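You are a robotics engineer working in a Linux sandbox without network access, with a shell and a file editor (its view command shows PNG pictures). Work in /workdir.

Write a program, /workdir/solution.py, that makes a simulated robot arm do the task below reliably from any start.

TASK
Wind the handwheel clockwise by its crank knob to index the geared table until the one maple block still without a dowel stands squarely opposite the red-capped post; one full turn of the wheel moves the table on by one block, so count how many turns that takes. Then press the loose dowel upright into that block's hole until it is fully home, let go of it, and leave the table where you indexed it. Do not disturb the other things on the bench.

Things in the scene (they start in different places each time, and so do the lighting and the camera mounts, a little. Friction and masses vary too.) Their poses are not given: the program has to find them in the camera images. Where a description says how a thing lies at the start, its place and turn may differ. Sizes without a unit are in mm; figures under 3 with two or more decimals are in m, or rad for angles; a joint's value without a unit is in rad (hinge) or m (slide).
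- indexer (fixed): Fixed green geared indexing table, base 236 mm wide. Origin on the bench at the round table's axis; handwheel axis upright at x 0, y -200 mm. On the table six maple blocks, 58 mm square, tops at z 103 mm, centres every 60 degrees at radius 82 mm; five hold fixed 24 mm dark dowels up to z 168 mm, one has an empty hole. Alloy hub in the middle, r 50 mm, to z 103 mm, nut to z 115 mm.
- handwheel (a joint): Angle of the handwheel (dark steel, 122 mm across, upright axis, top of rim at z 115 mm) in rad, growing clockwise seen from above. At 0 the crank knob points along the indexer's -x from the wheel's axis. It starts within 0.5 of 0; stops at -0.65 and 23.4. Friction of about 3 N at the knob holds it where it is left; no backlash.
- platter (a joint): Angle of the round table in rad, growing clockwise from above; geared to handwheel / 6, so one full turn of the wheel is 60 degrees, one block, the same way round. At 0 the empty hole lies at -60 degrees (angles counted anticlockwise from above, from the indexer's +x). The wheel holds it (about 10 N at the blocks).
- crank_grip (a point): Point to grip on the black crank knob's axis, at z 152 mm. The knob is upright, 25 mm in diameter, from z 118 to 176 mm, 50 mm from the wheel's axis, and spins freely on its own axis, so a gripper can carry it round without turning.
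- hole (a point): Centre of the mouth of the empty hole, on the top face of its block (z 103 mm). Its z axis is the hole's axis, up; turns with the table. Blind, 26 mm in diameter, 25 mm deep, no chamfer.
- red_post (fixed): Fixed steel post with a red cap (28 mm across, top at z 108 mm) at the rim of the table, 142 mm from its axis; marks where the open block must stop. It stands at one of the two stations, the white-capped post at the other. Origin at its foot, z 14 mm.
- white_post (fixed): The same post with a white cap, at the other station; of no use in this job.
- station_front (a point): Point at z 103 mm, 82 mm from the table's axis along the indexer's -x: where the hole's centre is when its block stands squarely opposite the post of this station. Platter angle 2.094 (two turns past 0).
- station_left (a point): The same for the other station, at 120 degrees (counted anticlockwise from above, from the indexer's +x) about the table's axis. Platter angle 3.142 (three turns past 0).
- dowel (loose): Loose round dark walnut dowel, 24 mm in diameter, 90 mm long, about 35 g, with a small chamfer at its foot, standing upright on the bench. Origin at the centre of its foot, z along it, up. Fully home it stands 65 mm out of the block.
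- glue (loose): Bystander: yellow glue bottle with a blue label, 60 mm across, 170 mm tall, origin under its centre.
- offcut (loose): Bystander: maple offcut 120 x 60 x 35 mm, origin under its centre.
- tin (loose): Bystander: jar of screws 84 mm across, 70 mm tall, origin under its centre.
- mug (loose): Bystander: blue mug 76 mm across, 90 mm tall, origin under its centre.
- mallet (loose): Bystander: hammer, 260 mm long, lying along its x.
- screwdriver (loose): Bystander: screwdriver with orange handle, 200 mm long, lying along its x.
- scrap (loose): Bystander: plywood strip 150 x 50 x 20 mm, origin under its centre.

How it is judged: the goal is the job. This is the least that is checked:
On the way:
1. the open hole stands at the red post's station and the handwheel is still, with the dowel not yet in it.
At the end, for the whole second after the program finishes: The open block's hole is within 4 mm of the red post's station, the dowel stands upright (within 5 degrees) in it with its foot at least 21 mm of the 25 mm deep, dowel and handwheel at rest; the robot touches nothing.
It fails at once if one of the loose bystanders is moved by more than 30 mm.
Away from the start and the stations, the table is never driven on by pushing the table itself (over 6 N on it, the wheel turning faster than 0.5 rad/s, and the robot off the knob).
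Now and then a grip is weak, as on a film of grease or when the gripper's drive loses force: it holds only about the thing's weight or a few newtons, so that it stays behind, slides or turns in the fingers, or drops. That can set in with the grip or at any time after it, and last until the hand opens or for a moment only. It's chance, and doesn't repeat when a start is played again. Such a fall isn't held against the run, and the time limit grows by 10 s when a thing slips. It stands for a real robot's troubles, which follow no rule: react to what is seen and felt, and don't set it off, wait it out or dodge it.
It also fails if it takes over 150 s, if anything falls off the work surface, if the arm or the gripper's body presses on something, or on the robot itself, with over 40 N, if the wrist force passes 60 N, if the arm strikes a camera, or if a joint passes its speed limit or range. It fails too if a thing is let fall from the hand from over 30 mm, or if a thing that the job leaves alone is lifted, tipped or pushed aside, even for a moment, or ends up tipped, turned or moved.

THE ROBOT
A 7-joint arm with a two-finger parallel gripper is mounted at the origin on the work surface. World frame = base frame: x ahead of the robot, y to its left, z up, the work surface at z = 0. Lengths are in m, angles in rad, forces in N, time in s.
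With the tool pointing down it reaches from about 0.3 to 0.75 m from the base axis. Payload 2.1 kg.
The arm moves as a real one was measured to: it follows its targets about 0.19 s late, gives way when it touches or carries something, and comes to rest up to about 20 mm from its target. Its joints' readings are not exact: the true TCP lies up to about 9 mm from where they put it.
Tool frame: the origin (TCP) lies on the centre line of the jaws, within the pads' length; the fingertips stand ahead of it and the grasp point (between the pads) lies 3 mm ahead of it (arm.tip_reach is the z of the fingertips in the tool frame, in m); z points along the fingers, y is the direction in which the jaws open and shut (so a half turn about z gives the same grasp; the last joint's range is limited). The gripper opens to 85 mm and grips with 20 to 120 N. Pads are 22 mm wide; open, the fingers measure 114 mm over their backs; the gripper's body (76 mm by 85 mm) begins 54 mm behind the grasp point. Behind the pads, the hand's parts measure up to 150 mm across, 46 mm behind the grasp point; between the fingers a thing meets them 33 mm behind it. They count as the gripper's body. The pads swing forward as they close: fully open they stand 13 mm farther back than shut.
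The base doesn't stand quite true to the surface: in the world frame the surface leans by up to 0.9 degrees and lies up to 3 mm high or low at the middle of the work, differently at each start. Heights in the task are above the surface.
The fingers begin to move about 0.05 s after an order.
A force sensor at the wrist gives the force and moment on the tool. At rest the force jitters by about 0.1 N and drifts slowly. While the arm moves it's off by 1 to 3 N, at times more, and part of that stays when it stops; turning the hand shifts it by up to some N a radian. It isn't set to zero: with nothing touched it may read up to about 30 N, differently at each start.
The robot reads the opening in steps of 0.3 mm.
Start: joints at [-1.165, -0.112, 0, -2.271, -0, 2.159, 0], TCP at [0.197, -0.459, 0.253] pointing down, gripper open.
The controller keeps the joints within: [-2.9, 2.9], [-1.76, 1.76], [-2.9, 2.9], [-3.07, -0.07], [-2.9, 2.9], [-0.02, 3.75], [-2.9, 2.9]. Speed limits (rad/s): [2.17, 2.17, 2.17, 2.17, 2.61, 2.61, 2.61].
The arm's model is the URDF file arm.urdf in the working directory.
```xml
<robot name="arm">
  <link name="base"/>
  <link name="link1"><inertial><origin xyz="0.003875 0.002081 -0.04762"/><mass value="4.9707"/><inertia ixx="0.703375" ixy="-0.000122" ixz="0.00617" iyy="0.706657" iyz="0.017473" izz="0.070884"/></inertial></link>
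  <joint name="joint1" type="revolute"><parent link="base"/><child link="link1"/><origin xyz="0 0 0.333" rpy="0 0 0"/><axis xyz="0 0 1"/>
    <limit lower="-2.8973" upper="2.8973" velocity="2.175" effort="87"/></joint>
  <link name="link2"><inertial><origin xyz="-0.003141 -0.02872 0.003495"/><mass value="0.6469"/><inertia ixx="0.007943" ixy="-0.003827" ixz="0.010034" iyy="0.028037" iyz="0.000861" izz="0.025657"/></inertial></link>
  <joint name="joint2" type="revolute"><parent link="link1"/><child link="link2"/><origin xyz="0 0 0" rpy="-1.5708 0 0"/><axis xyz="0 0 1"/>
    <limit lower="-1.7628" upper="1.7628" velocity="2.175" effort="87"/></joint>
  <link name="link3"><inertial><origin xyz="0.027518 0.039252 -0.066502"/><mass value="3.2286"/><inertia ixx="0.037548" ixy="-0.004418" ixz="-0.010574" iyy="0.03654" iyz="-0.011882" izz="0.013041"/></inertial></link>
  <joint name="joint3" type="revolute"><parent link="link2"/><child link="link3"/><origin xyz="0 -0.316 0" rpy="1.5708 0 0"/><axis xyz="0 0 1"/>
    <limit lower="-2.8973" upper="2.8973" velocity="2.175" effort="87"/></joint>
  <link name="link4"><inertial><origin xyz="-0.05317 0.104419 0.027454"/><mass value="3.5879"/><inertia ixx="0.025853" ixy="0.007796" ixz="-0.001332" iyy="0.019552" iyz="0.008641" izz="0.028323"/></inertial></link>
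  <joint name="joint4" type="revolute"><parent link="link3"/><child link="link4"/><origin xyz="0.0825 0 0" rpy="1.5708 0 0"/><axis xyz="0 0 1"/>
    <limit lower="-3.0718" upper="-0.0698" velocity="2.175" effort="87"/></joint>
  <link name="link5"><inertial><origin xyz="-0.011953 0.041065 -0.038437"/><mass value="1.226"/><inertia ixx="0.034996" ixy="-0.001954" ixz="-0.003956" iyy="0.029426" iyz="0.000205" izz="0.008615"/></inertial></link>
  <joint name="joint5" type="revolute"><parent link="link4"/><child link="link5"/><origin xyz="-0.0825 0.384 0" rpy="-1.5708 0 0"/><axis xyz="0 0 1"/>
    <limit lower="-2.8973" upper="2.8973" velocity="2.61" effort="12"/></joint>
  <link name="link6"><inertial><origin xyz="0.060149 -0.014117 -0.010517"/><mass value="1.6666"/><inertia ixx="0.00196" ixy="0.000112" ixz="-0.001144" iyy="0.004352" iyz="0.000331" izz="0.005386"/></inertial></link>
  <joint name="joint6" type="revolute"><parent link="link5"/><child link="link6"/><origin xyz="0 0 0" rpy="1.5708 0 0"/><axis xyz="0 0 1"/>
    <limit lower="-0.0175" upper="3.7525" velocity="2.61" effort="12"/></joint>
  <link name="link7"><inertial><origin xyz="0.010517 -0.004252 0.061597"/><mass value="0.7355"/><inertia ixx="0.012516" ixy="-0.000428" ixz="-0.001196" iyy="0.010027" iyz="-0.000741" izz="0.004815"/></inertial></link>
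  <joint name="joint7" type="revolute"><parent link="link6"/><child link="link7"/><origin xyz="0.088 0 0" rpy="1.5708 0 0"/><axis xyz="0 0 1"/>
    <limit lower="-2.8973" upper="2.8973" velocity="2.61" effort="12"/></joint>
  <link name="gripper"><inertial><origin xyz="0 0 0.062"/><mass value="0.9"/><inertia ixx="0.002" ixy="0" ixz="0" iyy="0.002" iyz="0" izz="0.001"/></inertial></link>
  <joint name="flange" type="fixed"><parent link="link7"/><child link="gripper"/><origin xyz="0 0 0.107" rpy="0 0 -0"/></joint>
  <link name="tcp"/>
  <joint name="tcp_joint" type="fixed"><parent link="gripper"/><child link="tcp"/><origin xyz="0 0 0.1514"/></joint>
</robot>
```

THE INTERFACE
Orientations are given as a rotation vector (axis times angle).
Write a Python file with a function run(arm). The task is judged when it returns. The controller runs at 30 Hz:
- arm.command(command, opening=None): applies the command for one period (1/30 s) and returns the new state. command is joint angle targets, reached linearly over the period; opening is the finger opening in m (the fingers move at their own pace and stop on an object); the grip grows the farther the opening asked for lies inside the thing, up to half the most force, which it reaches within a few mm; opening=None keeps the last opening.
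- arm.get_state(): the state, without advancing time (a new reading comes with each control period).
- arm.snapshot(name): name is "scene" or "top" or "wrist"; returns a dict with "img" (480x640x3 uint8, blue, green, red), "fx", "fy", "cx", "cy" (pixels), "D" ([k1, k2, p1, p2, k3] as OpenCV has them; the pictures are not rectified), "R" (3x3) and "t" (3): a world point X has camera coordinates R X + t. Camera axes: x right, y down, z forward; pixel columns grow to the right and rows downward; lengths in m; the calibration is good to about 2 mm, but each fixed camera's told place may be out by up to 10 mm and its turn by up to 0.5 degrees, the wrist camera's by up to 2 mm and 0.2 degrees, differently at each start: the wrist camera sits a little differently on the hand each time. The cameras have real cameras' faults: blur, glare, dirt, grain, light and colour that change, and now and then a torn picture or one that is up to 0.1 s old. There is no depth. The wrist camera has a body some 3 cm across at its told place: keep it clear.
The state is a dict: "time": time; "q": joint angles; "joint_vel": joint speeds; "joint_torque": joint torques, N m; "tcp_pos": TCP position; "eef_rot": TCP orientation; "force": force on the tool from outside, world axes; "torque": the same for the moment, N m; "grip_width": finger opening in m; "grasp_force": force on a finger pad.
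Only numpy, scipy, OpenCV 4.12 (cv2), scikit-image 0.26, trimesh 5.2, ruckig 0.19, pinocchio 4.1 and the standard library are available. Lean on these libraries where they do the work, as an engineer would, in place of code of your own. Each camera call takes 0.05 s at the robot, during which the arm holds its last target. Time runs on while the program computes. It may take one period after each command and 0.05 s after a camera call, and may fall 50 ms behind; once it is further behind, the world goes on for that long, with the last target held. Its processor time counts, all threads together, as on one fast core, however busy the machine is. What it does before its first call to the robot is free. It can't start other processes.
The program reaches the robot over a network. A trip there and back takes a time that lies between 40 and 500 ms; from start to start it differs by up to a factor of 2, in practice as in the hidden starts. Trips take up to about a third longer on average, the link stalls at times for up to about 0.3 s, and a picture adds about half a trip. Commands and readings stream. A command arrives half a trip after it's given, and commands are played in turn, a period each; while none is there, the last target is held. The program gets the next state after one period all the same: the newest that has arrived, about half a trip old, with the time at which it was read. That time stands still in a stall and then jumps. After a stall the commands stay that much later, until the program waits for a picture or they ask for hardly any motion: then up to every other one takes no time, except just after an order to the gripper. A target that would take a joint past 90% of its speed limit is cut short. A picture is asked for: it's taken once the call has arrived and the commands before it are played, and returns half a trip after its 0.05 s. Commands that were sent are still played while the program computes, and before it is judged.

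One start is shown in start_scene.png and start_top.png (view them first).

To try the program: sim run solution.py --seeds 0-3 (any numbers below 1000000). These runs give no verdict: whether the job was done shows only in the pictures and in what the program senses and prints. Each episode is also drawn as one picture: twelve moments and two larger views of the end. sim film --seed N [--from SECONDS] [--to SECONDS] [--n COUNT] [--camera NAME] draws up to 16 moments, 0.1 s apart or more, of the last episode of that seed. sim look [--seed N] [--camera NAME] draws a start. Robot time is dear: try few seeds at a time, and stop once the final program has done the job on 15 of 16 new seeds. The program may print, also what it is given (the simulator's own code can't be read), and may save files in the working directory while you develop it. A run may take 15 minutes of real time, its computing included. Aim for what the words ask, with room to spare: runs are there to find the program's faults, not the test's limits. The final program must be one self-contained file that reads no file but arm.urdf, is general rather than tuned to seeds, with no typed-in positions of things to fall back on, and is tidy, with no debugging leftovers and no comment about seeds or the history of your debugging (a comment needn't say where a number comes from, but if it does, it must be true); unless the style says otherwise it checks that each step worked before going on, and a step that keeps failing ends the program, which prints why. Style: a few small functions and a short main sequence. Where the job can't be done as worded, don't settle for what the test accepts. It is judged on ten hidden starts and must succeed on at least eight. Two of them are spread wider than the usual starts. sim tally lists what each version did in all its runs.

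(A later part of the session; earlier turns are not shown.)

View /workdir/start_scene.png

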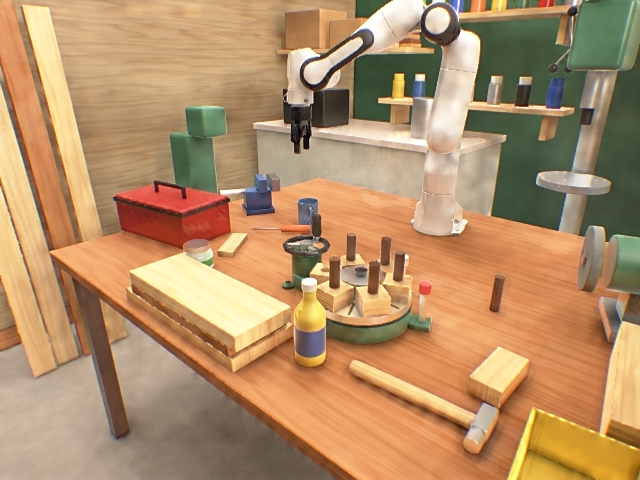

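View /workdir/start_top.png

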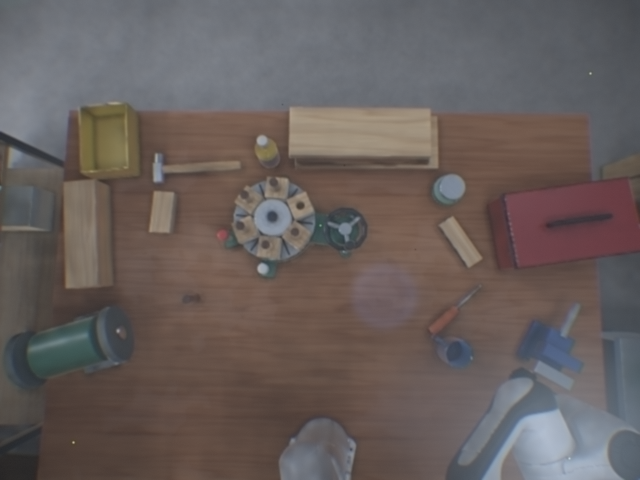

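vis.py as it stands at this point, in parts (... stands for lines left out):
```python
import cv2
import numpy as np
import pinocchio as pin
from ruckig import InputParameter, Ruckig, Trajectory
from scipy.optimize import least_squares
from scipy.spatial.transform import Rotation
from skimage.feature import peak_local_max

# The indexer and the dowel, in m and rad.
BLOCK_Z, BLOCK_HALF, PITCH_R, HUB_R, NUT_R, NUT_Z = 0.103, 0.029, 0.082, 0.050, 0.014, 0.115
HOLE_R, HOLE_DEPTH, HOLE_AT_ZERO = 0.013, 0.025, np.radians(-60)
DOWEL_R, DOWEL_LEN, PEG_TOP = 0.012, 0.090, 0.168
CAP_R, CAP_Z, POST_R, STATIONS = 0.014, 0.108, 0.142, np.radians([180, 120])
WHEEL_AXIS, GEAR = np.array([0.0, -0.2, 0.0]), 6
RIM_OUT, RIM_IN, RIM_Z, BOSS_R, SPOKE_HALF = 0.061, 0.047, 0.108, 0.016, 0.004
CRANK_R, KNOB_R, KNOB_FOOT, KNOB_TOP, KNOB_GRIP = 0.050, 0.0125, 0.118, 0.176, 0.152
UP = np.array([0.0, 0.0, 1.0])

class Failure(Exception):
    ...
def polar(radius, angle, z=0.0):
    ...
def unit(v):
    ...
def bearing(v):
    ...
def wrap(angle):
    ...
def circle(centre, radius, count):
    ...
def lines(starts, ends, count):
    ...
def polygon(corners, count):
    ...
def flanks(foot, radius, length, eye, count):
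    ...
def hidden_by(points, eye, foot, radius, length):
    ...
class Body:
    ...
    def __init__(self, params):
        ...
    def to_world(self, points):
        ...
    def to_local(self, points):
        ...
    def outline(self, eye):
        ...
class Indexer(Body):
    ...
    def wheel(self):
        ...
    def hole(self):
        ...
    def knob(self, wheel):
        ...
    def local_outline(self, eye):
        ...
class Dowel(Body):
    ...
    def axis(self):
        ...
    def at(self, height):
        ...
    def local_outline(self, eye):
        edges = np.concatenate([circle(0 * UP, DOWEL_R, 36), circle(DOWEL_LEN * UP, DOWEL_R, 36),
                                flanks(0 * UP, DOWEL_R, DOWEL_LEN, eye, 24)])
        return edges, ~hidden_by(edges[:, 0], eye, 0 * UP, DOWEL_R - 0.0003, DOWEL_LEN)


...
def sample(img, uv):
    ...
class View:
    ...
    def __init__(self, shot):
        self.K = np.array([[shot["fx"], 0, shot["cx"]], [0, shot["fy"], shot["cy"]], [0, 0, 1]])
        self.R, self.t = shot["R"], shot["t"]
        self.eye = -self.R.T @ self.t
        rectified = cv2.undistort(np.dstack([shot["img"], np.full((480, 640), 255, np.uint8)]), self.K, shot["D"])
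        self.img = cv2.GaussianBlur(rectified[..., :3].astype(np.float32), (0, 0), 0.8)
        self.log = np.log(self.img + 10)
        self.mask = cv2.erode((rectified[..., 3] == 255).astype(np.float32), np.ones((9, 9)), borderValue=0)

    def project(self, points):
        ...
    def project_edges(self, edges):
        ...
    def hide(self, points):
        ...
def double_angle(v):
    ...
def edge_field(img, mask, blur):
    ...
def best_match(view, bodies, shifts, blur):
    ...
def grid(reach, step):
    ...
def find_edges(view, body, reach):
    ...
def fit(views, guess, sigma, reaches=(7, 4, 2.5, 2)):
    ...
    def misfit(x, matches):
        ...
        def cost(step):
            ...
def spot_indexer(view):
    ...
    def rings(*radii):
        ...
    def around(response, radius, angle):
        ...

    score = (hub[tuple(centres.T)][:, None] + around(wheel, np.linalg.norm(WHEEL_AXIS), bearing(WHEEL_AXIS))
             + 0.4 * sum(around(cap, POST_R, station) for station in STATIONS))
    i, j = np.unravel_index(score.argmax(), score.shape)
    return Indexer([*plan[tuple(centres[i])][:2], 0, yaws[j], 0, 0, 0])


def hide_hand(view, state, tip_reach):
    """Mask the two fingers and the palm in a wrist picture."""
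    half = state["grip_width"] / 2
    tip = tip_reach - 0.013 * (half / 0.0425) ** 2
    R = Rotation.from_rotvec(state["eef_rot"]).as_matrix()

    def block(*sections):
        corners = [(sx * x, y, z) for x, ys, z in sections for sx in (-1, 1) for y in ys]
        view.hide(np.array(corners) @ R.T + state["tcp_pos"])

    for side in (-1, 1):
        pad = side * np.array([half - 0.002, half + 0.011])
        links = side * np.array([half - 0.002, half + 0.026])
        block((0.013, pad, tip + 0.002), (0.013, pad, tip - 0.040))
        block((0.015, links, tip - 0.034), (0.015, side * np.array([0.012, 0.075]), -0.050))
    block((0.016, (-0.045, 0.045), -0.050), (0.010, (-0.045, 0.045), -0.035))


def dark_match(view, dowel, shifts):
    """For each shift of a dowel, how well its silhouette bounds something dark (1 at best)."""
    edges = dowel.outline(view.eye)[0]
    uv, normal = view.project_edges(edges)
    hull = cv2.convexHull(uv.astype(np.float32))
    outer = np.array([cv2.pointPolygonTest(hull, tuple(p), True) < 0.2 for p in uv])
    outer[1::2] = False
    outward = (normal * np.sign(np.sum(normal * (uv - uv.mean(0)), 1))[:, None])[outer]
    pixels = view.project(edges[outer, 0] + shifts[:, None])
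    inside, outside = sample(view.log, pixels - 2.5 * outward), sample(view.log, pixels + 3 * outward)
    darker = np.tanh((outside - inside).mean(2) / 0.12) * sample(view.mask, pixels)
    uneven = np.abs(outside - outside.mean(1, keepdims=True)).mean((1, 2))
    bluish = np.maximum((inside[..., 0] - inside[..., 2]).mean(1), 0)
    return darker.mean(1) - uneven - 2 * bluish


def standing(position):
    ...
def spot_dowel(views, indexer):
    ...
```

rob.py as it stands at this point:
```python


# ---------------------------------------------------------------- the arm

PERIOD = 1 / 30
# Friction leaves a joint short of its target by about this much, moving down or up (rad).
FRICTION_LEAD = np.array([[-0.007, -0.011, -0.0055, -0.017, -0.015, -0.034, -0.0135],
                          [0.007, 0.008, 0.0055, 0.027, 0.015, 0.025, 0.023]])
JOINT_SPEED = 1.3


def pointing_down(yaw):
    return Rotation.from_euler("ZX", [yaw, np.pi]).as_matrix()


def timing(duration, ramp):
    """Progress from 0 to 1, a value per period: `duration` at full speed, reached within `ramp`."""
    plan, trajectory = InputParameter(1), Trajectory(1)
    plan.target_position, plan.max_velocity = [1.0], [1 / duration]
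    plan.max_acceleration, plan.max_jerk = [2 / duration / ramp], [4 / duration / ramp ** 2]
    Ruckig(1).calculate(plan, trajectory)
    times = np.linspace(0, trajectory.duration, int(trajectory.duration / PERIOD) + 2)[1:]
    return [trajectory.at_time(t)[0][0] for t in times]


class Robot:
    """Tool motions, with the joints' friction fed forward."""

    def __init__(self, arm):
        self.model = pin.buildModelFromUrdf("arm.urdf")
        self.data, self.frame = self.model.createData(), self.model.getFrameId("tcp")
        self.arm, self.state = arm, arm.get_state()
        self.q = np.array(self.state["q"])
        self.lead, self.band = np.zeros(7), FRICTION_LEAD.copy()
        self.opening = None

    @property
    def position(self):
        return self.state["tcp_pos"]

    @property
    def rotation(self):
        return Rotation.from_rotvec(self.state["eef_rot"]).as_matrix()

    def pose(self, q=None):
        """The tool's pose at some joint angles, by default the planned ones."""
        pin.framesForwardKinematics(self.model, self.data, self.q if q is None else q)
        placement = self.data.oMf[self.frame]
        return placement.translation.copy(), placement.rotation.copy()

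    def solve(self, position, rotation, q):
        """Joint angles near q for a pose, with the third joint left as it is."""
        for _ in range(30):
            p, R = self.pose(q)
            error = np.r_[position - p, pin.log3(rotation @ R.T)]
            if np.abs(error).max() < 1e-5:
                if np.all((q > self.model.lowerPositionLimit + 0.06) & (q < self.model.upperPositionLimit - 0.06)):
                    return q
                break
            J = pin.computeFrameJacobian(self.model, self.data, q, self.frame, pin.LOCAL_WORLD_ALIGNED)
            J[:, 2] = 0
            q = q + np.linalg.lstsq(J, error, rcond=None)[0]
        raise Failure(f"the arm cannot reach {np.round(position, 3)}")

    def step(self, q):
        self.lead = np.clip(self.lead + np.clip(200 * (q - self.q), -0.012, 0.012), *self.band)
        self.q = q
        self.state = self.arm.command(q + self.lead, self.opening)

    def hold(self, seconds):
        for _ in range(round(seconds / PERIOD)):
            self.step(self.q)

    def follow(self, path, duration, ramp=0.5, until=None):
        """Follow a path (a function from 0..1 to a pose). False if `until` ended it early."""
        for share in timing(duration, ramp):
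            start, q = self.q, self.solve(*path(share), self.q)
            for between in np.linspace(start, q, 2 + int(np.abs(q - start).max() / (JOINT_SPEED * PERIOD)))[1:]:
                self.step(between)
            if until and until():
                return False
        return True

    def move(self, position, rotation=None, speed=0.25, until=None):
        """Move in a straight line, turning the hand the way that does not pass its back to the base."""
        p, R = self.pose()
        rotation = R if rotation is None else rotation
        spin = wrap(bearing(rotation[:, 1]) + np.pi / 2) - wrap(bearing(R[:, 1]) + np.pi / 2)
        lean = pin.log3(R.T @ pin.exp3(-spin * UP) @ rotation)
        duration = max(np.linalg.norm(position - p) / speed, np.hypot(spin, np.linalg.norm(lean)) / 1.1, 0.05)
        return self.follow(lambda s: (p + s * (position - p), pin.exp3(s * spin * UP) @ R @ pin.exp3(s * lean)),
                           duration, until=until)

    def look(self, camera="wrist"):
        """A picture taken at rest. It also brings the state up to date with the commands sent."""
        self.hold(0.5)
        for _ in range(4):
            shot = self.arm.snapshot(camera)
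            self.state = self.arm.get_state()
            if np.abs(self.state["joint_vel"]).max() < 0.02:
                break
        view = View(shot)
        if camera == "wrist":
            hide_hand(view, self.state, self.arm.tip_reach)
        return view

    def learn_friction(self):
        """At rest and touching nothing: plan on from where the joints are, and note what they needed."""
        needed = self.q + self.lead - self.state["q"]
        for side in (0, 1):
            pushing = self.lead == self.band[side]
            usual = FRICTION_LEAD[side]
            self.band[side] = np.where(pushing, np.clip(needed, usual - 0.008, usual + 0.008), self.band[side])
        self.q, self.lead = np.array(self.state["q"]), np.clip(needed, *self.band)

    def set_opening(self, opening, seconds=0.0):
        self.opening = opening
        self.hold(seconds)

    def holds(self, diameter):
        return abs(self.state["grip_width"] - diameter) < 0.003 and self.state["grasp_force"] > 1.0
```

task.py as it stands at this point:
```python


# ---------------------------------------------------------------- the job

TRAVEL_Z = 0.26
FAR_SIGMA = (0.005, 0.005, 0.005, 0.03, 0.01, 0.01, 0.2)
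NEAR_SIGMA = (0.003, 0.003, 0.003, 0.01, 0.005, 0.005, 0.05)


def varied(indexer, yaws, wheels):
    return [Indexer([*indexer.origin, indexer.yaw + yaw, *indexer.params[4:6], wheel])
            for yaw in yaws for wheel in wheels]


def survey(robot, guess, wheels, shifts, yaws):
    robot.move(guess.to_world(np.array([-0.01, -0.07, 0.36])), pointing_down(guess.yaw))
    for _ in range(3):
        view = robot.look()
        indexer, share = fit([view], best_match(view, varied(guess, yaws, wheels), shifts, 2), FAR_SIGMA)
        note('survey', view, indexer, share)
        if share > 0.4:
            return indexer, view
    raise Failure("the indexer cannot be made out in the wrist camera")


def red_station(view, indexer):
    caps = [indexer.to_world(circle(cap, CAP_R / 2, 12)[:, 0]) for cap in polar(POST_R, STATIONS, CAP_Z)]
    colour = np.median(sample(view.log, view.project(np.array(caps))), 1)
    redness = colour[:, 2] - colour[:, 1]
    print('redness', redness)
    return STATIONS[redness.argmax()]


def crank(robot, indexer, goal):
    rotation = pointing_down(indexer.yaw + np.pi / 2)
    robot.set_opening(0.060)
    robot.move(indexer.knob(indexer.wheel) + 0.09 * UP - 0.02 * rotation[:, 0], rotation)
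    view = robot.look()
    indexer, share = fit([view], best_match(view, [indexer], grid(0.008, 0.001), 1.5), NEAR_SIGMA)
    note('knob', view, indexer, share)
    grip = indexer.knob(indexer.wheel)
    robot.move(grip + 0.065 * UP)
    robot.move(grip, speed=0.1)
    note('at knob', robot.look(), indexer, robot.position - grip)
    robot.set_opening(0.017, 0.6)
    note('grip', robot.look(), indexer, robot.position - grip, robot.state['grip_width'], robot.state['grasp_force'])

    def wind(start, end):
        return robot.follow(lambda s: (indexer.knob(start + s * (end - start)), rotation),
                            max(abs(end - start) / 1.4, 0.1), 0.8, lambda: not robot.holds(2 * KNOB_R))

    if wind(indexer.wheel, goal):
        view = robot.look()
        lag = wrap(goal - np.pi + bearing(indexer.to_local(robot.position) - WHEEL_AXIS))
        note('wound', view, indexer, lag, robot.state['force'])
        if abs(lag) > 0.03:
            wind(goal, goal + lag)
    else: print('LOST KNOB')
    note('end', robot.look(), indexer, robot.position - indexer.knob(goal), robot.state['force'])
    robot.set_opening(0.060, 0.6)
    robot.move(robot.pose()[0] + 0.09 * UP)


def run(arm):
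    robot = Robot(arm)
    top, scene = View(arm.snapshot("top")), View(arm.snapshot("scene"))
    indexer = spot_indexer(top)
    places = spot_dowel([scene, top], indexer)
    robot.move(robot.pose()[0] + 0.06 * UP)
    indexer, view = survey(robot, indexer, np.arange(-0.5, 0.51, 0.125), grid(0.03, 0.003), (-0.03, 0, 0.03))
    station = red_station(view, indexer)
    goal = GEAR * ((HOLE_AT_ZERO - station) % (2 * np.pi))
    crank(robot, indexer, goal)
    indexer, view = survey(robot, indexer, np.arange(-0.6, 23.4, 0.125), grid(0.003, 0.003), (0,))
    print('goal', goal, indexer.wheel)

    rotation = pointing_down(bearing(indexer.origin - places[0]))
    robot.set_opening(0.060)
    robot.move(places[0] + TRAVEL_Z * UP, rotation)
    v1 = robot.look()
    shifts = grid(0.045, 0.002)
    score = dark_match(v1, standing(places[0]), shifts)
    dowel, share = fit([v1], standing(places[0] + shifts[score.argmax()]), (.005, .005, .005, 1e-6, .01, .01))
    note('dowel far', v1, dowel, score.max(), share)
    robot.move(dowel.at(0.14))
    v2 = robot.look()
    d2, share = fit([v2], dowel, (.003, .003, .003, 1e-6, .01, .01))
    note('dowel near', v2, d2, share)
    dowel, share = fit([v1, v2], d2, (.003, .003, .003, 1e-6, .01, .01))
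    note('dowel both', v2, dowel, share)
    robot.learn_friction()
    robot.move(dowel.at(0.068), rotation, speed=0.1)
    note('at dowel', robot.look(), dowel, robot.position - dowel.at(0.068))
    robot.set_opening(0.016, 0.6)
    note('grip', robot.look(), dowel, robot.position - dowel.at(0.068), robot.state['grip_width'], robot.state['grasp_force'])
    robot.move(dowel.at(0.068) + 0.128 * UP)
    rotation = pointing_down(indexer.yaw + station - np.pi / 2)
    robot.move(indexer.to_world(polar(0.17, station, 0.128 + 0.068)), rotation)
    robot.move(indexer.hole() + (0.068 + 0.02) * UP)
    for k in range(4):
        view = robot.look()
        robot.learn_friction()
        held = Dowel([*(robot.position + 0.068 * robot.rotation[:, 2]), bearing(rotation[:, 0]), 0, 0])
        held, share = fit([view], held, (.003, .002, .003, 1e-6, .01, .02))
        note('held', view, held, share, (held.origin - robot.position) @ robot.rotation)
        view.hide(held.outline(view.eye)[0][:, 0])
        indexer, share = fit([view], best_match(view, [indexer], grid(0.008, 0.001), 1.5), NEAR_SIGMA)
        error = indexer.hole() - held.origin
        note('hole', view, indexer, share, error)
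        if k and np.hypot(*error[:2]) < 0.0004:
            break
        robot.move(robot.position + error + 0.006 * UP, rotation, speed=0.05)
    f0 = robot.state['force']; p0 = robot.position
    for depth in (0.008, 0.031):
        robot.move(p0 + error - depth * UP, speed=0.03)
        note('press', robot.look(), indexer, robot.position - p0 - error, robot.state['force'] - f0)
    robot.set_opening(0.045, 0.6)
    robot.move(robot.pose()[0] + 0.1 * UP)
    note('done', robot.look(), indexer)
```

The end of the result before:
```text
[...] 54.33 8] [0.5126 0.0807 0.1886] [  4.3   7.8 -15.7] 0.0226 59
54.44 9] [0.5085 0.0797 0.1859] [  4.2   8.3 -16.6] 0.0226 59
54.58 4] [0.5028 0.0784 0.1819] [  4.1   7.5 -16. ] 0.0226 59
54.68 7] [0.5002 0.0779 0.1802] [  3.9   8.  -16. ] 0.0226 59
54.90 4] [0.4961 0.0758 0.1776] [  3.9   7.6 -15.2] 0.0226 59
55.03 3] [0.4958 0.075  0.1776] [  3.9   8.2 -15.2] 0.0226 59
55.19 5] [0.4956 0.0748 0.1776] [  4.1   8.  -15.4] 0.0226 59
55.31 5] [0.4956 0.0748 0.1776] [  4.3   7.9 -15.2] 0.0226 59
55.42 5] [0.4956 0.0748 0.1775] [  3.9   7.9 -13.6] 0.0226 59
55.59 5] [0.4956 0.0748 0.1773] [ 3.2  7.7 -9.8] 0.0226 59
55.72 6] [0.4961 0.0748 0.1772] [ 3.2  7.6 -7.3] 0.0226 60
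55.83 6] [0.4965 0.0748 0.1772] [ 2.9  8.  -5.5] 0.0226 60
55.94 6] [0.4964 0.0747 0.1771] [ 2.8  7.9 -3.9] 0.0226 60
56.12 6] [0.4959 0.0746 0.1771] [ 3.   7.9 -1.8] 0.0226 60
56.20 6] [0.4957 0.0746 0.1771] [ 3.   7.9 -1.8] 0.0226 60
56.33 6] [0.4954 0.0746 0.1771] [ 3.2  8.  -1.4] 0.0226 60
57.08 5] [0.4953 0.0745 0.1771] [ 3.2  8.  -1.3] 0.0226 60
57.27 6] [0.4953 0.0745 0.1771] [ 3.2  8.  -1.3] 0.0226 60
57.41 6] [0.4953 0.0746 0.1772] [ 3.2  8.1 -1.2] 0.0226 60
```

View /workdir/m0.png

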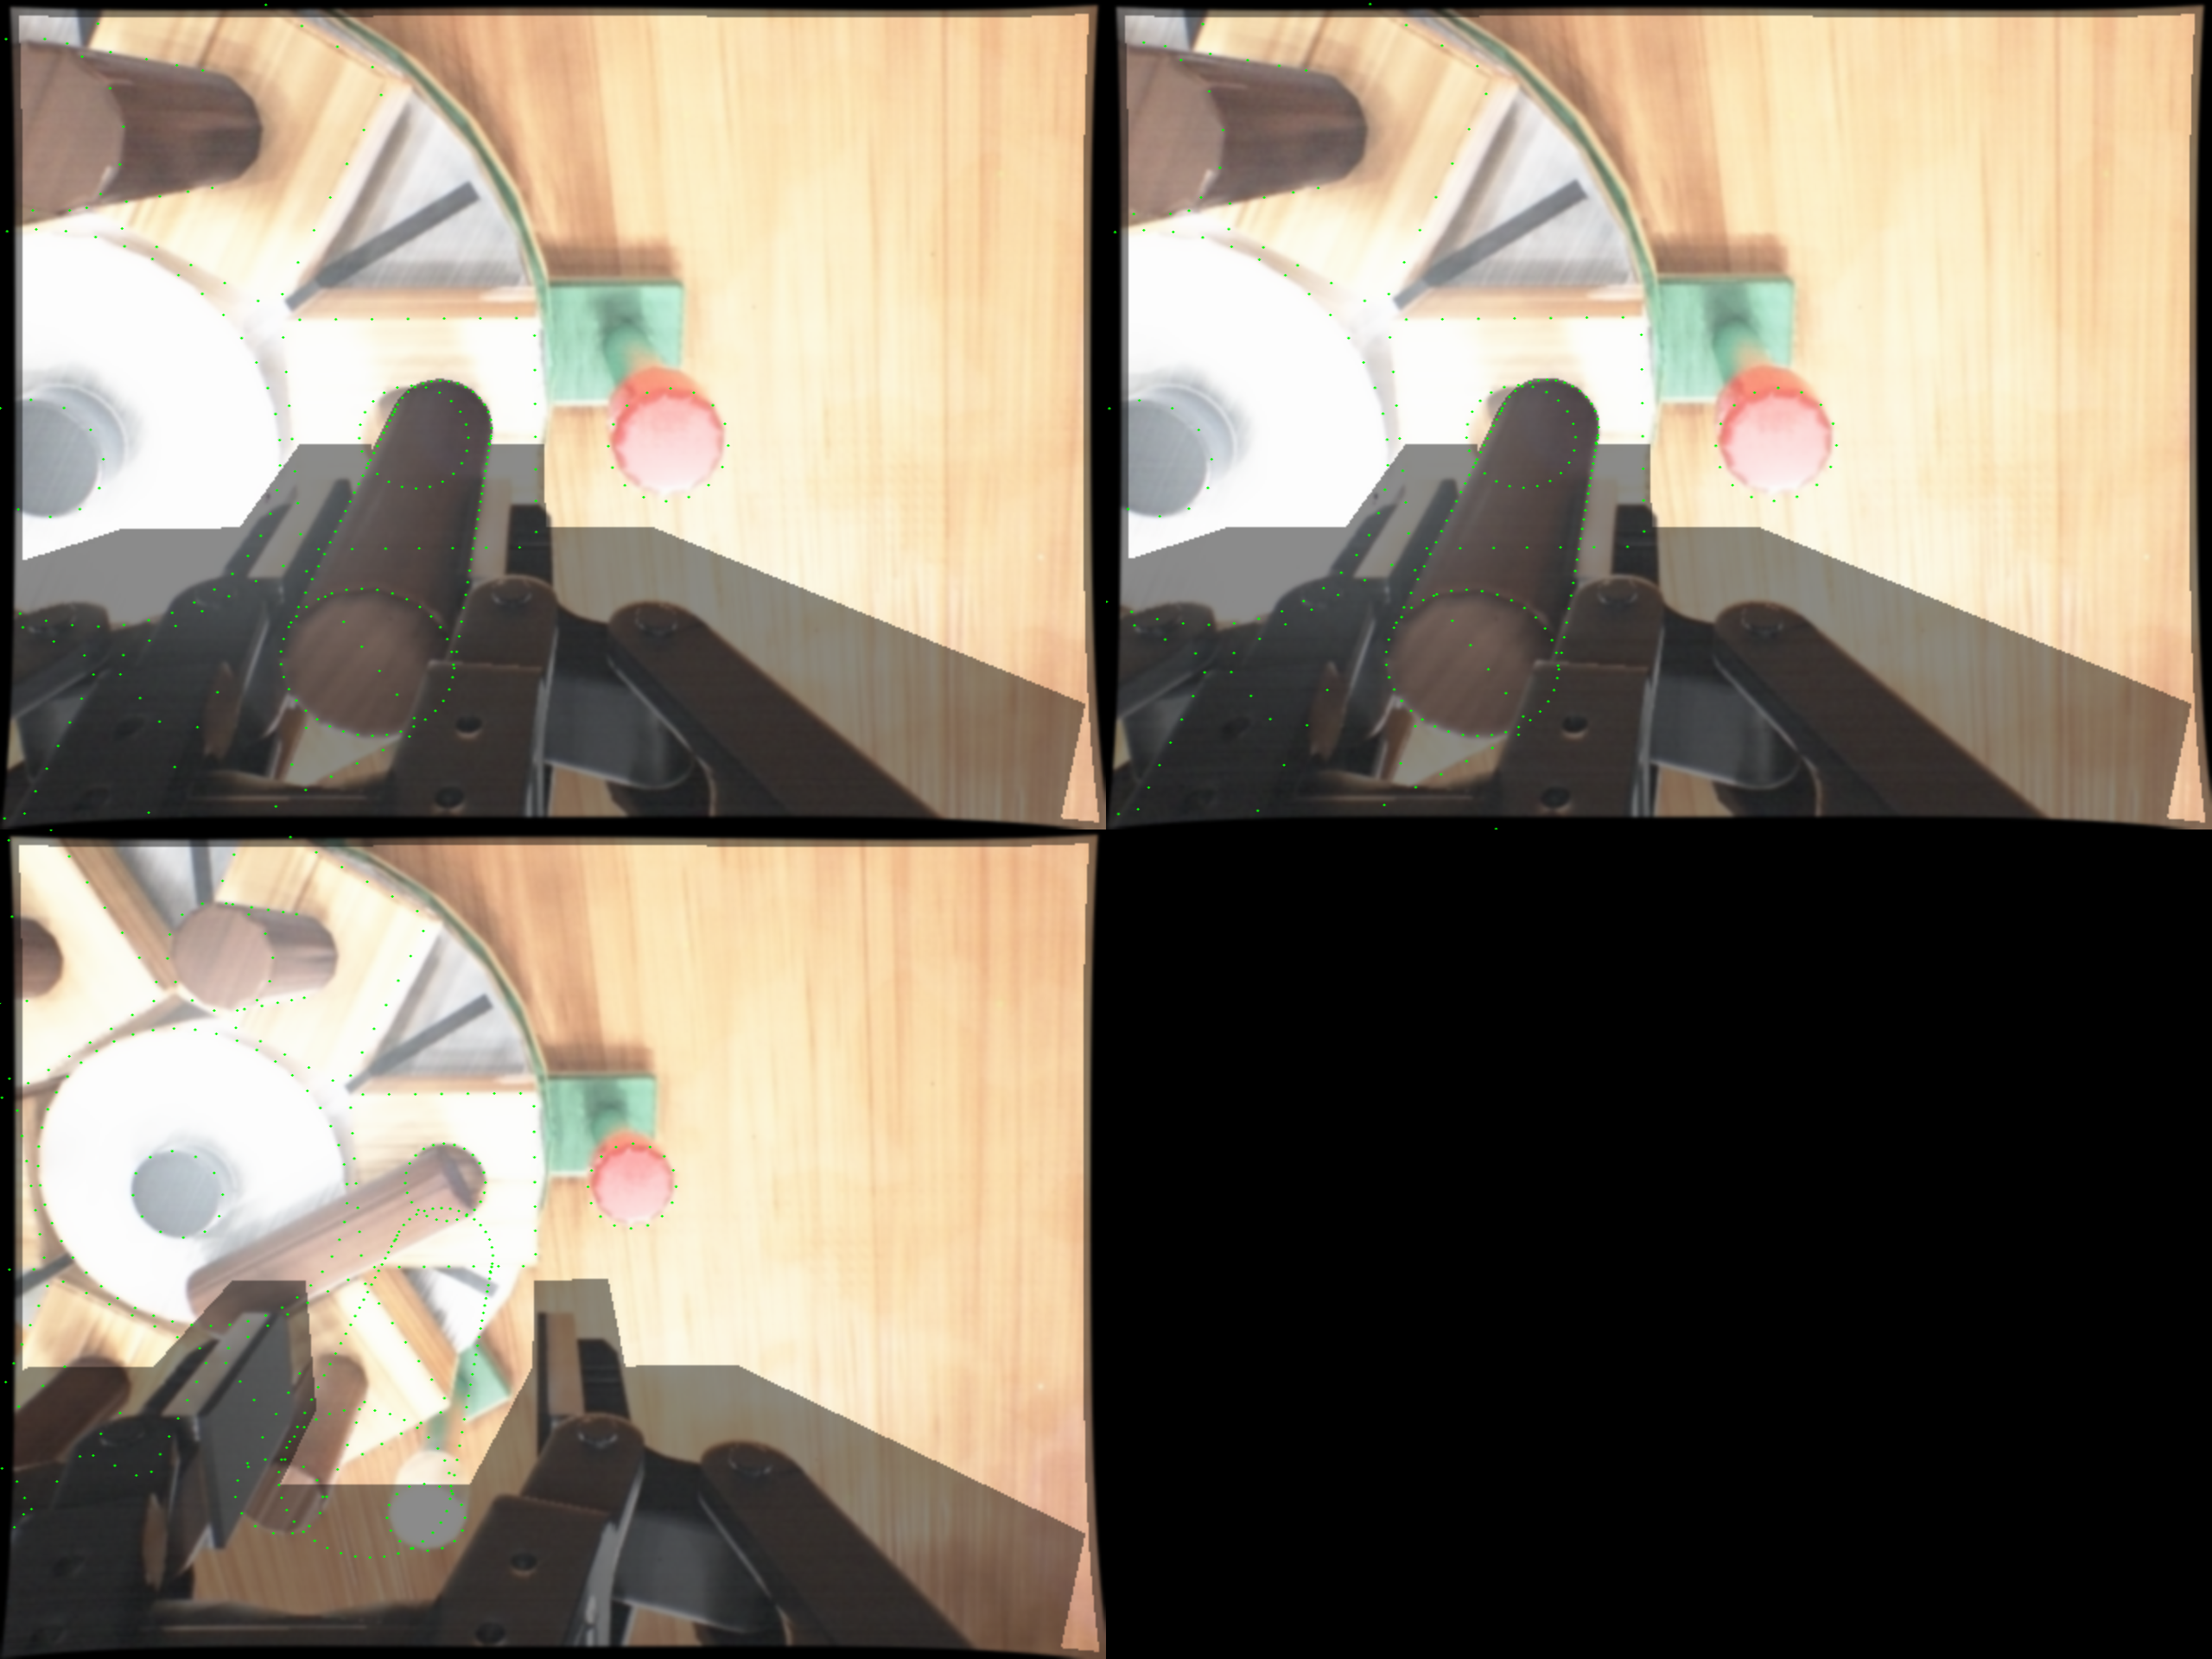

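```bash
cd /workdir; python - <<'E'
s=open('vis.py').read()
s=s.replace("DOWEL_R, DOWEL_LEN, PEG_TOP = 0.012, 0.090, 0.168","DOWEL_R, DOWEL_LEN, CHAMFER, PEG_TOP = 0.0118, 0.090, 0.002, 0.168")
s=s.replace('''        edges = np.concatenate([circle(0 * UP, DOWEL_R, 36), circle(DOWEL_LEN * UP, DOWEL_R, 36),
                                flanks(0 * UP, DOWEL_R, DOWEL_LEN, eye, 24)])
        return edges, ~hidden_by(edges[:, 0], eye, 0 * UP, DOWEL_R - 0.0003, DOWEL_LEN)''','''        base, length = CHAMFER * UP, DOWEL_LEN - CHAMFER
        edges = np.concatenate([circle(base, DOWEL_R, 36), circle(DOWEL_LEN * UP, DOWEL_R, 36),
                                flanks(base, DOWEL_R, length, eye, 24)])
        return edges, ~hidden_by(edges[:, 0], eye, base, DOWEL_R - 0.0003, length)''')
s=s.replace('''        self.mask = cv2.erode((rectified[..., 3] == 255).astype(np.float32), np.ones((9, 9)), borderValue=0)
''','''        self.frame = cv2.erode((rectified[..., 3] == 255).astype(np.float32), np.ones((9, 9)), borderValue=0)
        self.mask = self.frame.copy()
''')
a=s.index('def hide_hand'); b=s.index('def dark_match')
s=s[:a]+'''def hide_hand(view, state, tip_reach, fingers=(-1, 1)):
    """Set a wrist picture's mask to leave out the fingers, or the one on the camera's side (-1)."""
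    half = state["grip_width"] / 2
    tip = tip_reach - 0.013 * (half / 0.0425) ** 2
    R = Rotation.from_rotvec(state["eef_rot"]).as_matrix()
    view.mask = view.frame.copy()
    for side in fingers:
        pad = [(0.012, y, z) for y in (half - 0.001, half + 0.010) for z in (tip + 0.001, tip - 0.040)]
        links = [(0.014, y, tip - 0.036) for y in (half, half + 0.026)] + [(0.014, y, -0.050) for y in (0.012, 0.075)]
        for part in (pad, links):
            corners = np.concatenate([np.array(part) * (front, side, 1) for front in (-1, 1)])
            view.hide(corners @ R.T + state["tcp_pos"])


'''+s[b:]
open('vis.py','w').write(s)

s=open('rob.py').read()
a=s.index('# Friction leaves'); b=s.index('JOINT_SPEED')
s=s[:a]+'''# The arm acts like springs at the joints plus a spring at the flange, against dry friction.
JOINT_STIFFNESS = np.diag([40.0, 30, 50, 25, 35, 25, 10])
FLANGE_STIFFNESS = np.diag([400.0, 400, 400, 15, 15, 15])
# Spring torque at which each joint slides, backwards and forwards (N m).
FRICTION = np.array([[-0.8, -2.2, -0.9, -0.1, -0.7, -0.83, -0.36], [0.65, -0.55, 0.9, 1.65, 0.7, 1.0, 0.55]])
'''+s[b:]
s=s.replace('''        self.lead, self.band = np.zeros(7), FRICTION_LEAD.copy()
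''','''        self.torque, self.friction = FRICTION.mean(0), FRICTION.copy()
''')
a=s.index('    def step'); b=s.index('    def hold(')
s=s[:a]+'''    def stiffness(self, q):
        J = pin.computeFrameJacobian(self.model, self.data, q, self.model.getFrameId("gripper"), pin.LOCAL)
        return JOINT_STIFFNESS + J.T @ FLANGE_STIFFNESS @ J

    def step(self, q):
        """One period towards q, with the target set far enough beyond it to overcome friction."""
        self.torque = np.clip(self.torque + np.clip(5000 * (q - self.q), -0.4, 0.4), *self.friction)
        self.q, self.target = q, q + np.linalg.solve(self.stiffness(q), self.torque)
        self.state = self.arm.command(self.target, self.opening)

'''+s[b:]
a=s.index('        needed = self.q'); b=s.index('    def set_opening')
s=s[:a]+'''        self.q = np.array(self.state["q"])
        needed = self.stiffness(self.q) @ (self.target - self.q)
        pushing = self.torque == self.friction
        self.friction = np.where(pushing, np.clip(needed, FRICTION - 0.4, FRICTION + 0.4), self.friction)
        self.friction = np.array([np.minimum(self.friction[0], needed), np.maximum(self.friction[1], needed)])
        self.torque = needed

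'''+s[b:]
s=s.replace("< 0.02:","< 0.015:")
open('rob.py','w').write(s)
E
cat > task.py <<'E'


# ---------------------------------------------------------------- indexing the table

FAR_SIGMA = (0.005, 0.005, 0.005, 0.03, 0.01, 0.01, 0.2)
NEAR_SIGMA = (0.003, 0.003, 0.003, 0.01, 0.005, 0.005, 0.05)
ANY_WHEEL_ANGLE = np.arange(-0.65, 23.4, 0.125)
WHEEL_TOLERANCE = 0.09  # 1.2 mm at the hole
CRANK_SPEED = 1.5
OPEN, SQUEEZE = 0.060, 0.016


def locate_indexer(robot, guess, sigma, shifts, wheels=None, yaws=(0,), view=None):
    """Fit the indexer in a wrist picture, searching some shifts, wheel angles and turns about a guess."""
    bodies = [Indexer([*guess.origin, guess.yaw + yaw, *guess.params[4:6], wheel])
              for yaw in yaws for wheel in ([guess.wheel] if wheels is None else wheels)]
    for _ in range(3):
        view = view or robot.look()
        indexer, share = fit([view], best_match(view, bodies, shifts, 2), sigma)
        note('indexer', view, indexer, share)
        if share > 0.35:
            return indexer, view
        view = None
    raise Failure("the indexer cannot be made out in the wrist camera")


def overlook(robot, indexer):
    """Go to where the wrist camera sees the table, both posts and the wheel."""
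    robot.move(indexer.to_world(np.array([-0.06, -0.07, 0.38])), pointing_down(indexer.yaw))


def red_station(view, indexer):
    """The direction, from the table's axis, of the post with the red cap."""
    caps = [indexer.to_world(circle(cap, CAP_R / 2, 12)[:, 0]) for cap in polar(POST_R, STATIONS, CAP_Z)]
    colour = np.median(sample(view.log, view.project(np.array(caps))), 1)
    redness = colour[:, 2] - colour[:, 1]
    print('redness', redness)
    if np.ptp(redness) < 0.04:
        raise Failure("the red cap cannot be told from the white one")
    return STATIONS[redness.argmax()]


def grip(robot, position, diameter):
    """Lower the open hand to a position and close it. True if it holds a thing of that diameter."""
    robot.learn_friction()
    force = robot.state["force"]
    robot.move(position - 0.055 * robot.pose()[1][:, 2], speed=0.15)
    robot.move(position, speed=0.1)
    view = robot.look()
    note('at', view, None, robot.position - position, robot.state['force'] - force)
    if np.linalg.norm(robot.position - position) > 0.008 or robot.state["force"][2] - force[2] > 6:
        print("the hand did not get down round the thing")
        return False
    robot.set_opening(SQUEEZE, 0.3)
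    note('grip', robot.look(), None, robot.position - position, robot.state['grip_width'], robot.state['grasp_force'])
    return robot.holds(diameter)


def let_go(robot, opening, rise):
    """Open the hand and draw it back along the fingers."""
    robot.set_opening(opening, 0.6)
    position, rotation = robot.pose()
    robot.move(position - rise * rotation[:, 2], speed=0.15)


def crank(robot, indexer, goal):
    """Grip the knob and wind the wheel towards an angle, for as long as the knob stays in the fingers."""
    rotation = pointing_down(indexer.yaw + np.pi / 2)  # the fingers stay narrow towards the table's dowels
    robot.set_opening(OPEN)
    robot.move(indexer.knob(indexer.wheel) + 0.09 * UP + 0.015 * rotation[:, 0], rotation)
    indexer, _ = locate_indexer(robot, indexer, NEAR_SIGMA, grid(0.012, 0.0015))

    def wind(start, end):
        return robot.follow(lambda s: (indexer.knob(start + s * (end - start)), rotation),
                            max(abs(end - start) / CRANK_SPEED, 0.1), 0.8, lambda: not robot.holds(2 * KNOB_R))

    if grip(robot, indexer.knob(indexer.wheel), 2 * KNOB_R) and wind(indexer.wheel, goal):
        view = robot.look()
        lag = wrap(goal - np.pi + bearing(indexer.to_local(robot.position) - WHEEL_AXIS))
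        note('wound', view, None, lag, robot.state['force'])
        if abs(lag) > 0.02:
            wind(goal, goal + lag)
            robot.hold(0.4)
    else:
        print("the knob is not held")
    let_go(robot, OPEN, 0.09)


def index_table(robot, indexer, station):
    """Wind until the open hole is seen to stand at the station."""
    goal = GEAR * ((HOLE_AT_ZERO - station) % (2 * np.pi))
    for _ in range(5):
        print(f"winding {(goal - indexer.wheel) / (2 * np.pi):.2f} turns")
        crank(robot, indexer, goal)
        overlook(robot, indexer)
        indexer, _ = locate_indexer(robot, indexer, FAR_SIGMA, grid(0.002, 0.002), ANY_WHEEL_ANGLE)
        if abs(indexer.wheel - goal) < WHEEL_TOLERANCE:
            return indexer
    raise Failure("the table could not be brought to the red post")


# ---------------------------------------------------------------- fitting the dowel

GRIP_HEIGHT = 0.068  # of the TCP above the dowel's foot
CARRY_Z = 0.128  # of the foot, clear of the posts and blocks
STANDING_SIGMA = (0.004, 0.004, 0.004, 1e-6, 0.01, 0.01)


def find_standing(robot, indexer, places):
    """Look at the likely places in turn; leaves the hand above the dowel it finds, else returns None."""
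    shifts = grid(0.045, 0.002)
    for place in places:
        robot.move(place + 0.26 * UP, pointing_down(np.clip(bearing(indexer.origin - place), -2.0, 2.0)))
        view = robot.look()
        score = dark_match(view, standing(place), shifts)
        dowel, share = fit([view], standing(place + shifts[score.argmax()]), STANDING_SIGMA)
        note('dowel far', view, dowel, score.max(), share)
        if score.max() > 0.15 and share > 0.55:
            robot.move(dowel.at(0.145))
            view = robot.look()
            dowel, share = fit([view], best_match(view, [dowel], grid(0.008, 0.001), 1.5), STANDING_SIGMA)
            note('dowel near', view, dowel, share)
            if share > 0.55:
                return dowel
    return None


def held_dowel(robot, view):
    """The dowel in the fingers, wherever it has slid to; None if it is not seen there."""
    hide_hand(view, robot.state, robot.arm.tip_reach, fingers=(-1,))
    R = robot.rotation
    yaw = bearing(R[:, 0])
    bodies = [Dowel([*(robot.position + (GRIP_HEIGHT + slide) * R[:, 2]), yaw, 0, 0])
              for slide in np.arange(-0.01, 0.04, 0.002)]
    dowel, share = fit([view], best_match(view, bodies, grid(0.005, 0.001), 1.5), (.003, .003, .003, 1e-6, .01, .03))
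    note('held', view, dowel, share, (dowel.origin - robot.position) @ R, dowel.axis @ R)
    hide_hand(view, robot.state, robot.arm.tip_reach)
    view.hide(dowel.outline(view.eye)[0][:, 0])
    return dowel if share > 0.4 and robot.holds(2 * DOWEL_R) else None


def carry(robot, indexer, station):
    """Bring the dowel to just short of the hole, coming in over the red post. False if it is lost."""
    rotation = pointing_down(indexer.yaw + station - np.pi / 2)  # the jaws open along the table's radius
    aside = 0.020 * rotation[:, 0]  # so that the camera sees the whole hole
    height = indexer.origin[2] + CARRY_Z + GRIP_HEIGHT
    legs = [(robot.pose()[0], None), (indexer.to_world(polar(0.17, station)), rotation), (indexer.hole() + aside, None)]
    return all(robot.move(np.r_[point[:2], height], turn, until=lambda: not robot.holds(2 * DOWEL_R))
               for point, turn in legs)


def insert(robot, indexer):
    view = robot.look()
    dowel = held_dowel(robot, view)
    if dowel is None:
        return False
    indexer, _ = locate_indexer(robot, indexer, NEAR_SIGMA, grid(0.015, 0.0015), view=view)
    foot = (dowel.origin - robot.position) @ robot.rotation
    hole, rotation = indexer.hole(), robot.rotation

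    def lower(height, speed):
        robot.move(hole + height * UP - rotation @ foot, rotation, speed)
        view = robot.look()
        error = robot.position + robot.rotation @ foot - hole
        note('lower', view, indexer, height, error, robot.state['force'] - force)
        return error

    force = robot.state["force"]
    robot.learn_friction()
    for height in (0.010, 0.005, 0.003):
        error = lower(height, 0.06)
        robot.learn_friction()
        if np.hypot(*error[:2]) < 0.0007:
            break
    force = robot.state["force"]
    if lower(-0.014, 0.03)[2] > -0.007:
        lower(0.01, 0.03)
        return False
    lower(-HOLE_DEPTH - 0.012, 0.03)
    let_go(robot, 0.045, 0.09)
    view = robot.look()
    dowel, share = fit([view], standing(hole - HOLE_DEPTH * UP), STANDING_SIGMA)
    note('done', view, dowel, share, dowel.origin - hole)
    return True


def run(arm):
    robot = Robot(arm)
    top, scene = View(arm.snapshot("top")), View(arm.snapshot("scene"))
    indexer = spot_indexer(top)
    places = spot_dowel([scene, top], indexer)
    overlook(robot, indexer)
    indexer, view = locate_indexer(robot, indexer, FAR_SIGMA, grid(0.03, 0.003), np.arange(-0.5, 0.51, 0.125), (-0.03, 0, 0.03))
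    station = red_station(view, indexer)
    indexer = index_table(robot, indexer, station)
    dowel = find_standing(robot, indexer, places)
    if grip(robot, dowel.at(GRIP_HEIGHT), 2 * DOWEL_R) and carry(robot, indexer, station) and insert(robot, indexer):
        print('INSERTED')
    else:
        print('NOT DONE')
        note('lost', robot.look(), None)
        robot.hold(1); robot.look('top'); robot.look('scene')
E
cat vis.py rob.py task.py wrap.py > t.py; sim run t.py --seeds 0-3
```

```text
seed 0: ran (56.46 s, 2.15 s of it while the program computed)
  peaks (forces smoothed over 0.04 s; joint_speed as a share of its limit): {'wrist_N': 11.57, 'joint_speed': 0.5}
  printed:
    dowel cands [[0.46, 0.29, 0.85, 1.29], [0.36, -0.6, 0.7, 1.02], [0.12, 0.52, 0.75, 0.88]]
    5.4 indexer #2 [ 0.5866  0.0571  0.0074 -0.1373 -0.0023 -0.0148 -0.3882] 0.6484
    redness [0.342 0.   ]
    winding 2.06 turns
    9.1 indexer #3 [ 0.5851  0.0606  0.0062 -0.1373 -0.0099 -0.0172 -0.4199] 0.6364
    12.1 at #4  [ 0.0011  0.0002 -0.0009] [0.2378 0.184  0.0326]
    13.4 grip #5  [-0.0006  0.0001 -0.0005] 0.0238 63.0752
    24.1 wound #6  0.112 [  1.0296   4.7882 -14.4239]
    29.9 indexer #7 [ 0.5869  0.0569  0.0071 -0.1389 -0.0011 -0.0167 12.526 ] 0.606
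    33.3 dowel far #8 [ 0.4708  0.2958  0.0114 -0.      0.0023 -0.0105] 0.6614 0.9709
    35.3 dowel near #9 [ 0.4703  0.2966  0.0121 -0.     -0.0049 -0.0102] 0.8932
    38.1 at #10  [-0.0001  0.0001 -0.0016] [-0.1415  0.154  -0.0354]
    39.5 grip #11  [ 0.0003  0.0004 -0.0012] 0.0226 58.5396
    45.1 held #12 [0.5068 0.0887 0.1308 1.4309 0.0176 0.0029] 0.8026 [0.0011 0.0011 0.0713] [ 0.0034  0.0116 -0.9999]
    45.1 indexer #12 [ 0.5868  0.0646  0.008  -0.1376  0.     -0.0091 12.5173] 0.6452
    47.4 lower #13 [ 0.5868  0.0646  0.008  -0.1376  0.     -0.0091 12.5173] 0.01 [ 0.0004 -0.0004  0.0106] [0.1586 0.2963 0.2172]
    49.8 lower #14 [ 0.5868  0.0646  0.008  -0.1376  0.     -0.0091 12.5173] -0.014 [-0.     -0.0002 -0.014 ] [-0.1476 -0.0438  0.0936]
    52.1 lower #15 [ 0.5868  0.0646  0.008  -0.1376  0.     -0.0091 12.5173] -0.037 [ 0.0001  0.0002 -0.0267] [-2.9939 -0.2321  7.7041]
    54.9 done #16 [ 0.5073  0.0789  0.0823  0.      0.0382 -0.0307] 0.6311 [ 0.0027  0.0036 -0.0279]
    INSERTED
    d/r_37542.pkl
seed 1: ran (64.95 s, 2.03 s of it while the program computed)
  peaks (forces smoothed over 0.04 s; joint_speed as a share of its limit): {'wrist_N': 12.25, 'joint_speed': 0.5}
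  printed:
    dowel cands [[0.58, 0.36, 0.85, 1.3], [0.72, 0.14, 0.59, 1.0], [0.23, 0.55, 0.48, 0.74]]
    5.8 indexer #2 [ 0.6317 -0.0306  0.0022  0.1232 -0.0122 -0.0094  0.2724] 0.6096
    redness [-0.064  0.789]
    winding 2.96 turns
    9.3 indexer #3 [ 0.6301 -0.024   0.0026  0.128  -0.0069 -0.0058  0.2801] 0.5254
    12.5 at #4  [-0.0001  0.0005 -0.0029] [ 0.0492 -0.1281  0.1102]
    14.0 grip #5  [-0.0027 -0.0001 -0.0023] 0.0238 63.9122
    28.4 wound #6  0.1555 [ -0.721  -11.2876  -3.1386]
    34.5 indexer #7 [ 0.6312 -0.0308  0.0032  0.1305 -0.0119 -0.0087 18.8944] 0.6018
    38.6 dowel far #8 [ 0.551   0.345   0.0071 -0.     -0.0029 -0.006 ] 0.6898 0.699
    40.8 dowel near #9 [ 0.5499  0.3461  0.007  -0.     -0.004  -0.0028] 0.699
    43.8 at #10  [ 0.0004  0.0001 -0.0029] [-0.0379 -0.0408 -0.1256]
    45.3 grip #11  [ 0.0007  0.0002 -0.0027] 0.0226 58.6617
    51.4 held #12 [0.5995 0.0441 0.1311 0.6526 0.0111 0.0007] 0.5862 [0.0002 0.0031 0.0676] [-0.0002  0.0073 -1.    ]
    51.4 indexer #12 [ 0.6321 -0.0255  0.0033  0.132  -0.0042 -0.0007 18.9183] 0.5425
    53.7 lower #13 [ 0.6321 -0.0255  0.0033  0.132  -0.0042 -0.0007 18.9183] 0.01 [0.0028 0.0016 0.0097] [0.0432 0.0713 0.0919]
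    55.4 lower #14 [ 0.6321 -0.0255  0.0033  0.132  -0.0042 -0.0007 18.9183] 0.005 [-0.0002  0.0002  0.005 ] [0.1956 0.1978 0.0388]
    57.7 lower #15 [ 0.6321 -0.0255  0.0033  0.132  -0.0042 -0.0007 18.9183] -0.014 [-0.0001  0.0001 -0.0144] [-0.0333 -0.1117  0.1089]
    60.4 lower #16 [ 0.6321 -0.0255  0.0033  0.132  -0.0042 -0.0007 18.9183] -0.037 [ 0.0001  0.0002 -0.024 ] [-3.2472  0.0642  9.0628]
    63.4 done #17 [ 0.5816  0.0402  0.0786  0.     -0.0029  0.0129] 0.5728 [-0.0011 -0.0003 -0.0274]
    INSERTED
    d/r_77207.pkl
seed 2: ran (64.37 s, 1.96 s of it while the program computed)
  peaks (forces smoothed over 0.04 s; joint_speed as a share of its limit): {'wrist_N': 14.66, 'joint_speed': 0.49}
  printed:
    dowel cands [[0.58, 0.38, 0.81, 1.12], [0.38, -0.55, 0.72, 1.01], [0.14, 0.52, 0.77, 0.94]]
    5.7 indexer #2 [ 0.5539  0.0439  0.0033 -0.2601  0.001  -0.0132  0.1805] 0.7031
    redness [0.0007 0.5165]
    winding 2.97 turns
    9.3 indexer #3 [ 0.5523  0.0478  0.0026 -0.2592 -0.0065 -0.0114  0.1775] 0.6488
    12.5 at #4  [ 0.0004  0.0007 -0.0006] [-0.1616  0.0735  0.0975]
    14.2 grip #5  [-0.0013  0.0011 -0.0003] 0.0238 62.321
    28.6 wound #6  0.1201 [ -3.6832  -5.7122 -12.797 ]
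    34.8 indexer #7 [ 0.5537  0.0441  0.004  -0.2595  0.0048 -0.0134 18.8244] 0.672
    38.6 dowel far #8 [ 0.5735  0.364   0.0086  0.      0.0081 -0.0183] 0.3492 0.8058
    40.9 dowel near #9 [ 0.5725  0.3653  0.0084  0.      0.0149 -0.0194] 0.8252
    43.8 at #10  [ 0.0007 -0.0002 -0.0032] [0.0458 0.0725 0.0281]
    45.4 grip #11  [ 0.001  -0.     -0.0029] 0.0235 22.443
    50.7 held #12 [0.5492 0.1235 0.1342 0.263  0.0117 0.0174] 0.6026 [-0.001   0.0013  0.0661] [ 0.0169  0.0102 -0.9998]
    50.7 indexer #12 [ 0.5561  0.0478  0.0028 -0.2528  0.0101 -0.0191 18.8396] 0.5621
    53.1 lower #13 [ 0.5561  0.0478  0.0028 -0.2528  0.0101 -0.0191 18.8396] 0.01 [0.0026 0.0008 0.0108] [ 0.0321 -0.2212 -0.0964]
    55.0 lower #14 [ 0.5561  0.0478  0.0028 -0.2528  0.0101 -0.0191 18.8396] 0.005 [-0.0004  0.0001  0.0051] [-0.0332 -0.1201  0.0312]
    57.3 lower #15 [ 0.5561  0.0478  0.0028 -0.2528  0.0101 -0.0191 18.8396] -0.014 [-0.0002  0.0007 -0.014 ] [-0.1804  0.3178 -0.0294]
    59.9 lower #16 [ 0.5561  0.0478  0.0028 -0.2528  0.0101 -0.0191 18.8396] -0.037 [ 0.0011  0.0012 -0.0277] [-2.0833  0.076   6.9562]
    62.8 done #17 [ 0.5311  0.1272  0.0823  0.      0.0129 -0.0112] 0.6275 [-0.0008  0.001  -0.0234]
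    INSERTED
    d/r_52794.pkl
seed 3: stopped at 47.93 s: the program stopped with an error, or used up its computing time (47.93 s, 1.69 s of it while the program computed)
  peaks (forces smoothed over 0.04 s; joint_speed as a share of its limit): {'wrist_N': 10.83, 'joint_speed': 0.48}
  printed:
    Traceback (most recent call last):
      File "/workdir/t.py", line 689, in run
        try: _run(_Rec(arm))
             ~~~~^^^^^^^^^^^
      File "/workdir/t.py", line 666, in run
        if grip(robot, dowel.at(GRIP_HEIGHT), 2 * DOWEL_R) and carry(robot, indexer, station) and insert(robot, indexer):
                       ^^^^^^^^
    AttributeError: 'NoneType' object has no attribute 'at'
    dowel cands [[0.62, 0.29, 0.92, 1.35], [0.11, 0.57, 0.85, 0.96], [0.17, 0.57, 0.65, 0.95]]
    6.2 indexer #2 [ 0.5956  0.0407  0.0026 -0.2763 -0.0029 -0.0299  0.4695] 0.6826
    redness [ 0.7661 -0.0015]
    winding 1.93 turns
    9.9 indexer #3 [ 0.5958  0.0442  0.0024 -0.2732 -0.0066 -0.0279  0.4589] 0.5968
    13.3 at #4  [ 0.0009  0.0006 -0.0009] [-0.2044 -0.007  -0.0673]
    14.8 grip #5  [-0.0005  0.0014 -0.0005] 0.0238 62.4135
    25.3 wound #6  0.1345 [-0.5909 -2.34    1.1596]
    31.7 indexer #7 [ 0.5955  0.0404  0.0029 -0.2778 -0.0049 -0.0297 12.6047] 0.6914
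    36.4 dowel far #8 [ 0.6101  0.2853  0.0038  0.     -0.005   0.0074] 0.5777 0.5049
    40.7 dowel far #9 [ 0.0647  0.5467 -0.0033 -0.      0.0058 -0.0025] 0.2588 0.5437
    42.9 dowel far #10 [ 0.1233  0.5279 -0.0036 -0.      0.0044  0.0039] 0.317 0.5
    45.2 dowel far #11 [ 0.1231  0.5217 -0.0024  0.      0.0001 -0.0037] 0.2856 0.5728
    47.7 dowel near #12 [ 0.1208  0.5149 -0.0019  0.      0.0083  0.0019] 0.5146
    d/r_99176.pkl
seed 0 drawn, picture: /workdir/pics/film_33_0.png
seed 1 drawn, picture: /workdir/pics/film_33_1.png
seed 2 drawn, picture: /workdir/pics/film_33_2.png
seed 3 drawn, picture: /workdir/pics/film_33_3.png
4 run
```

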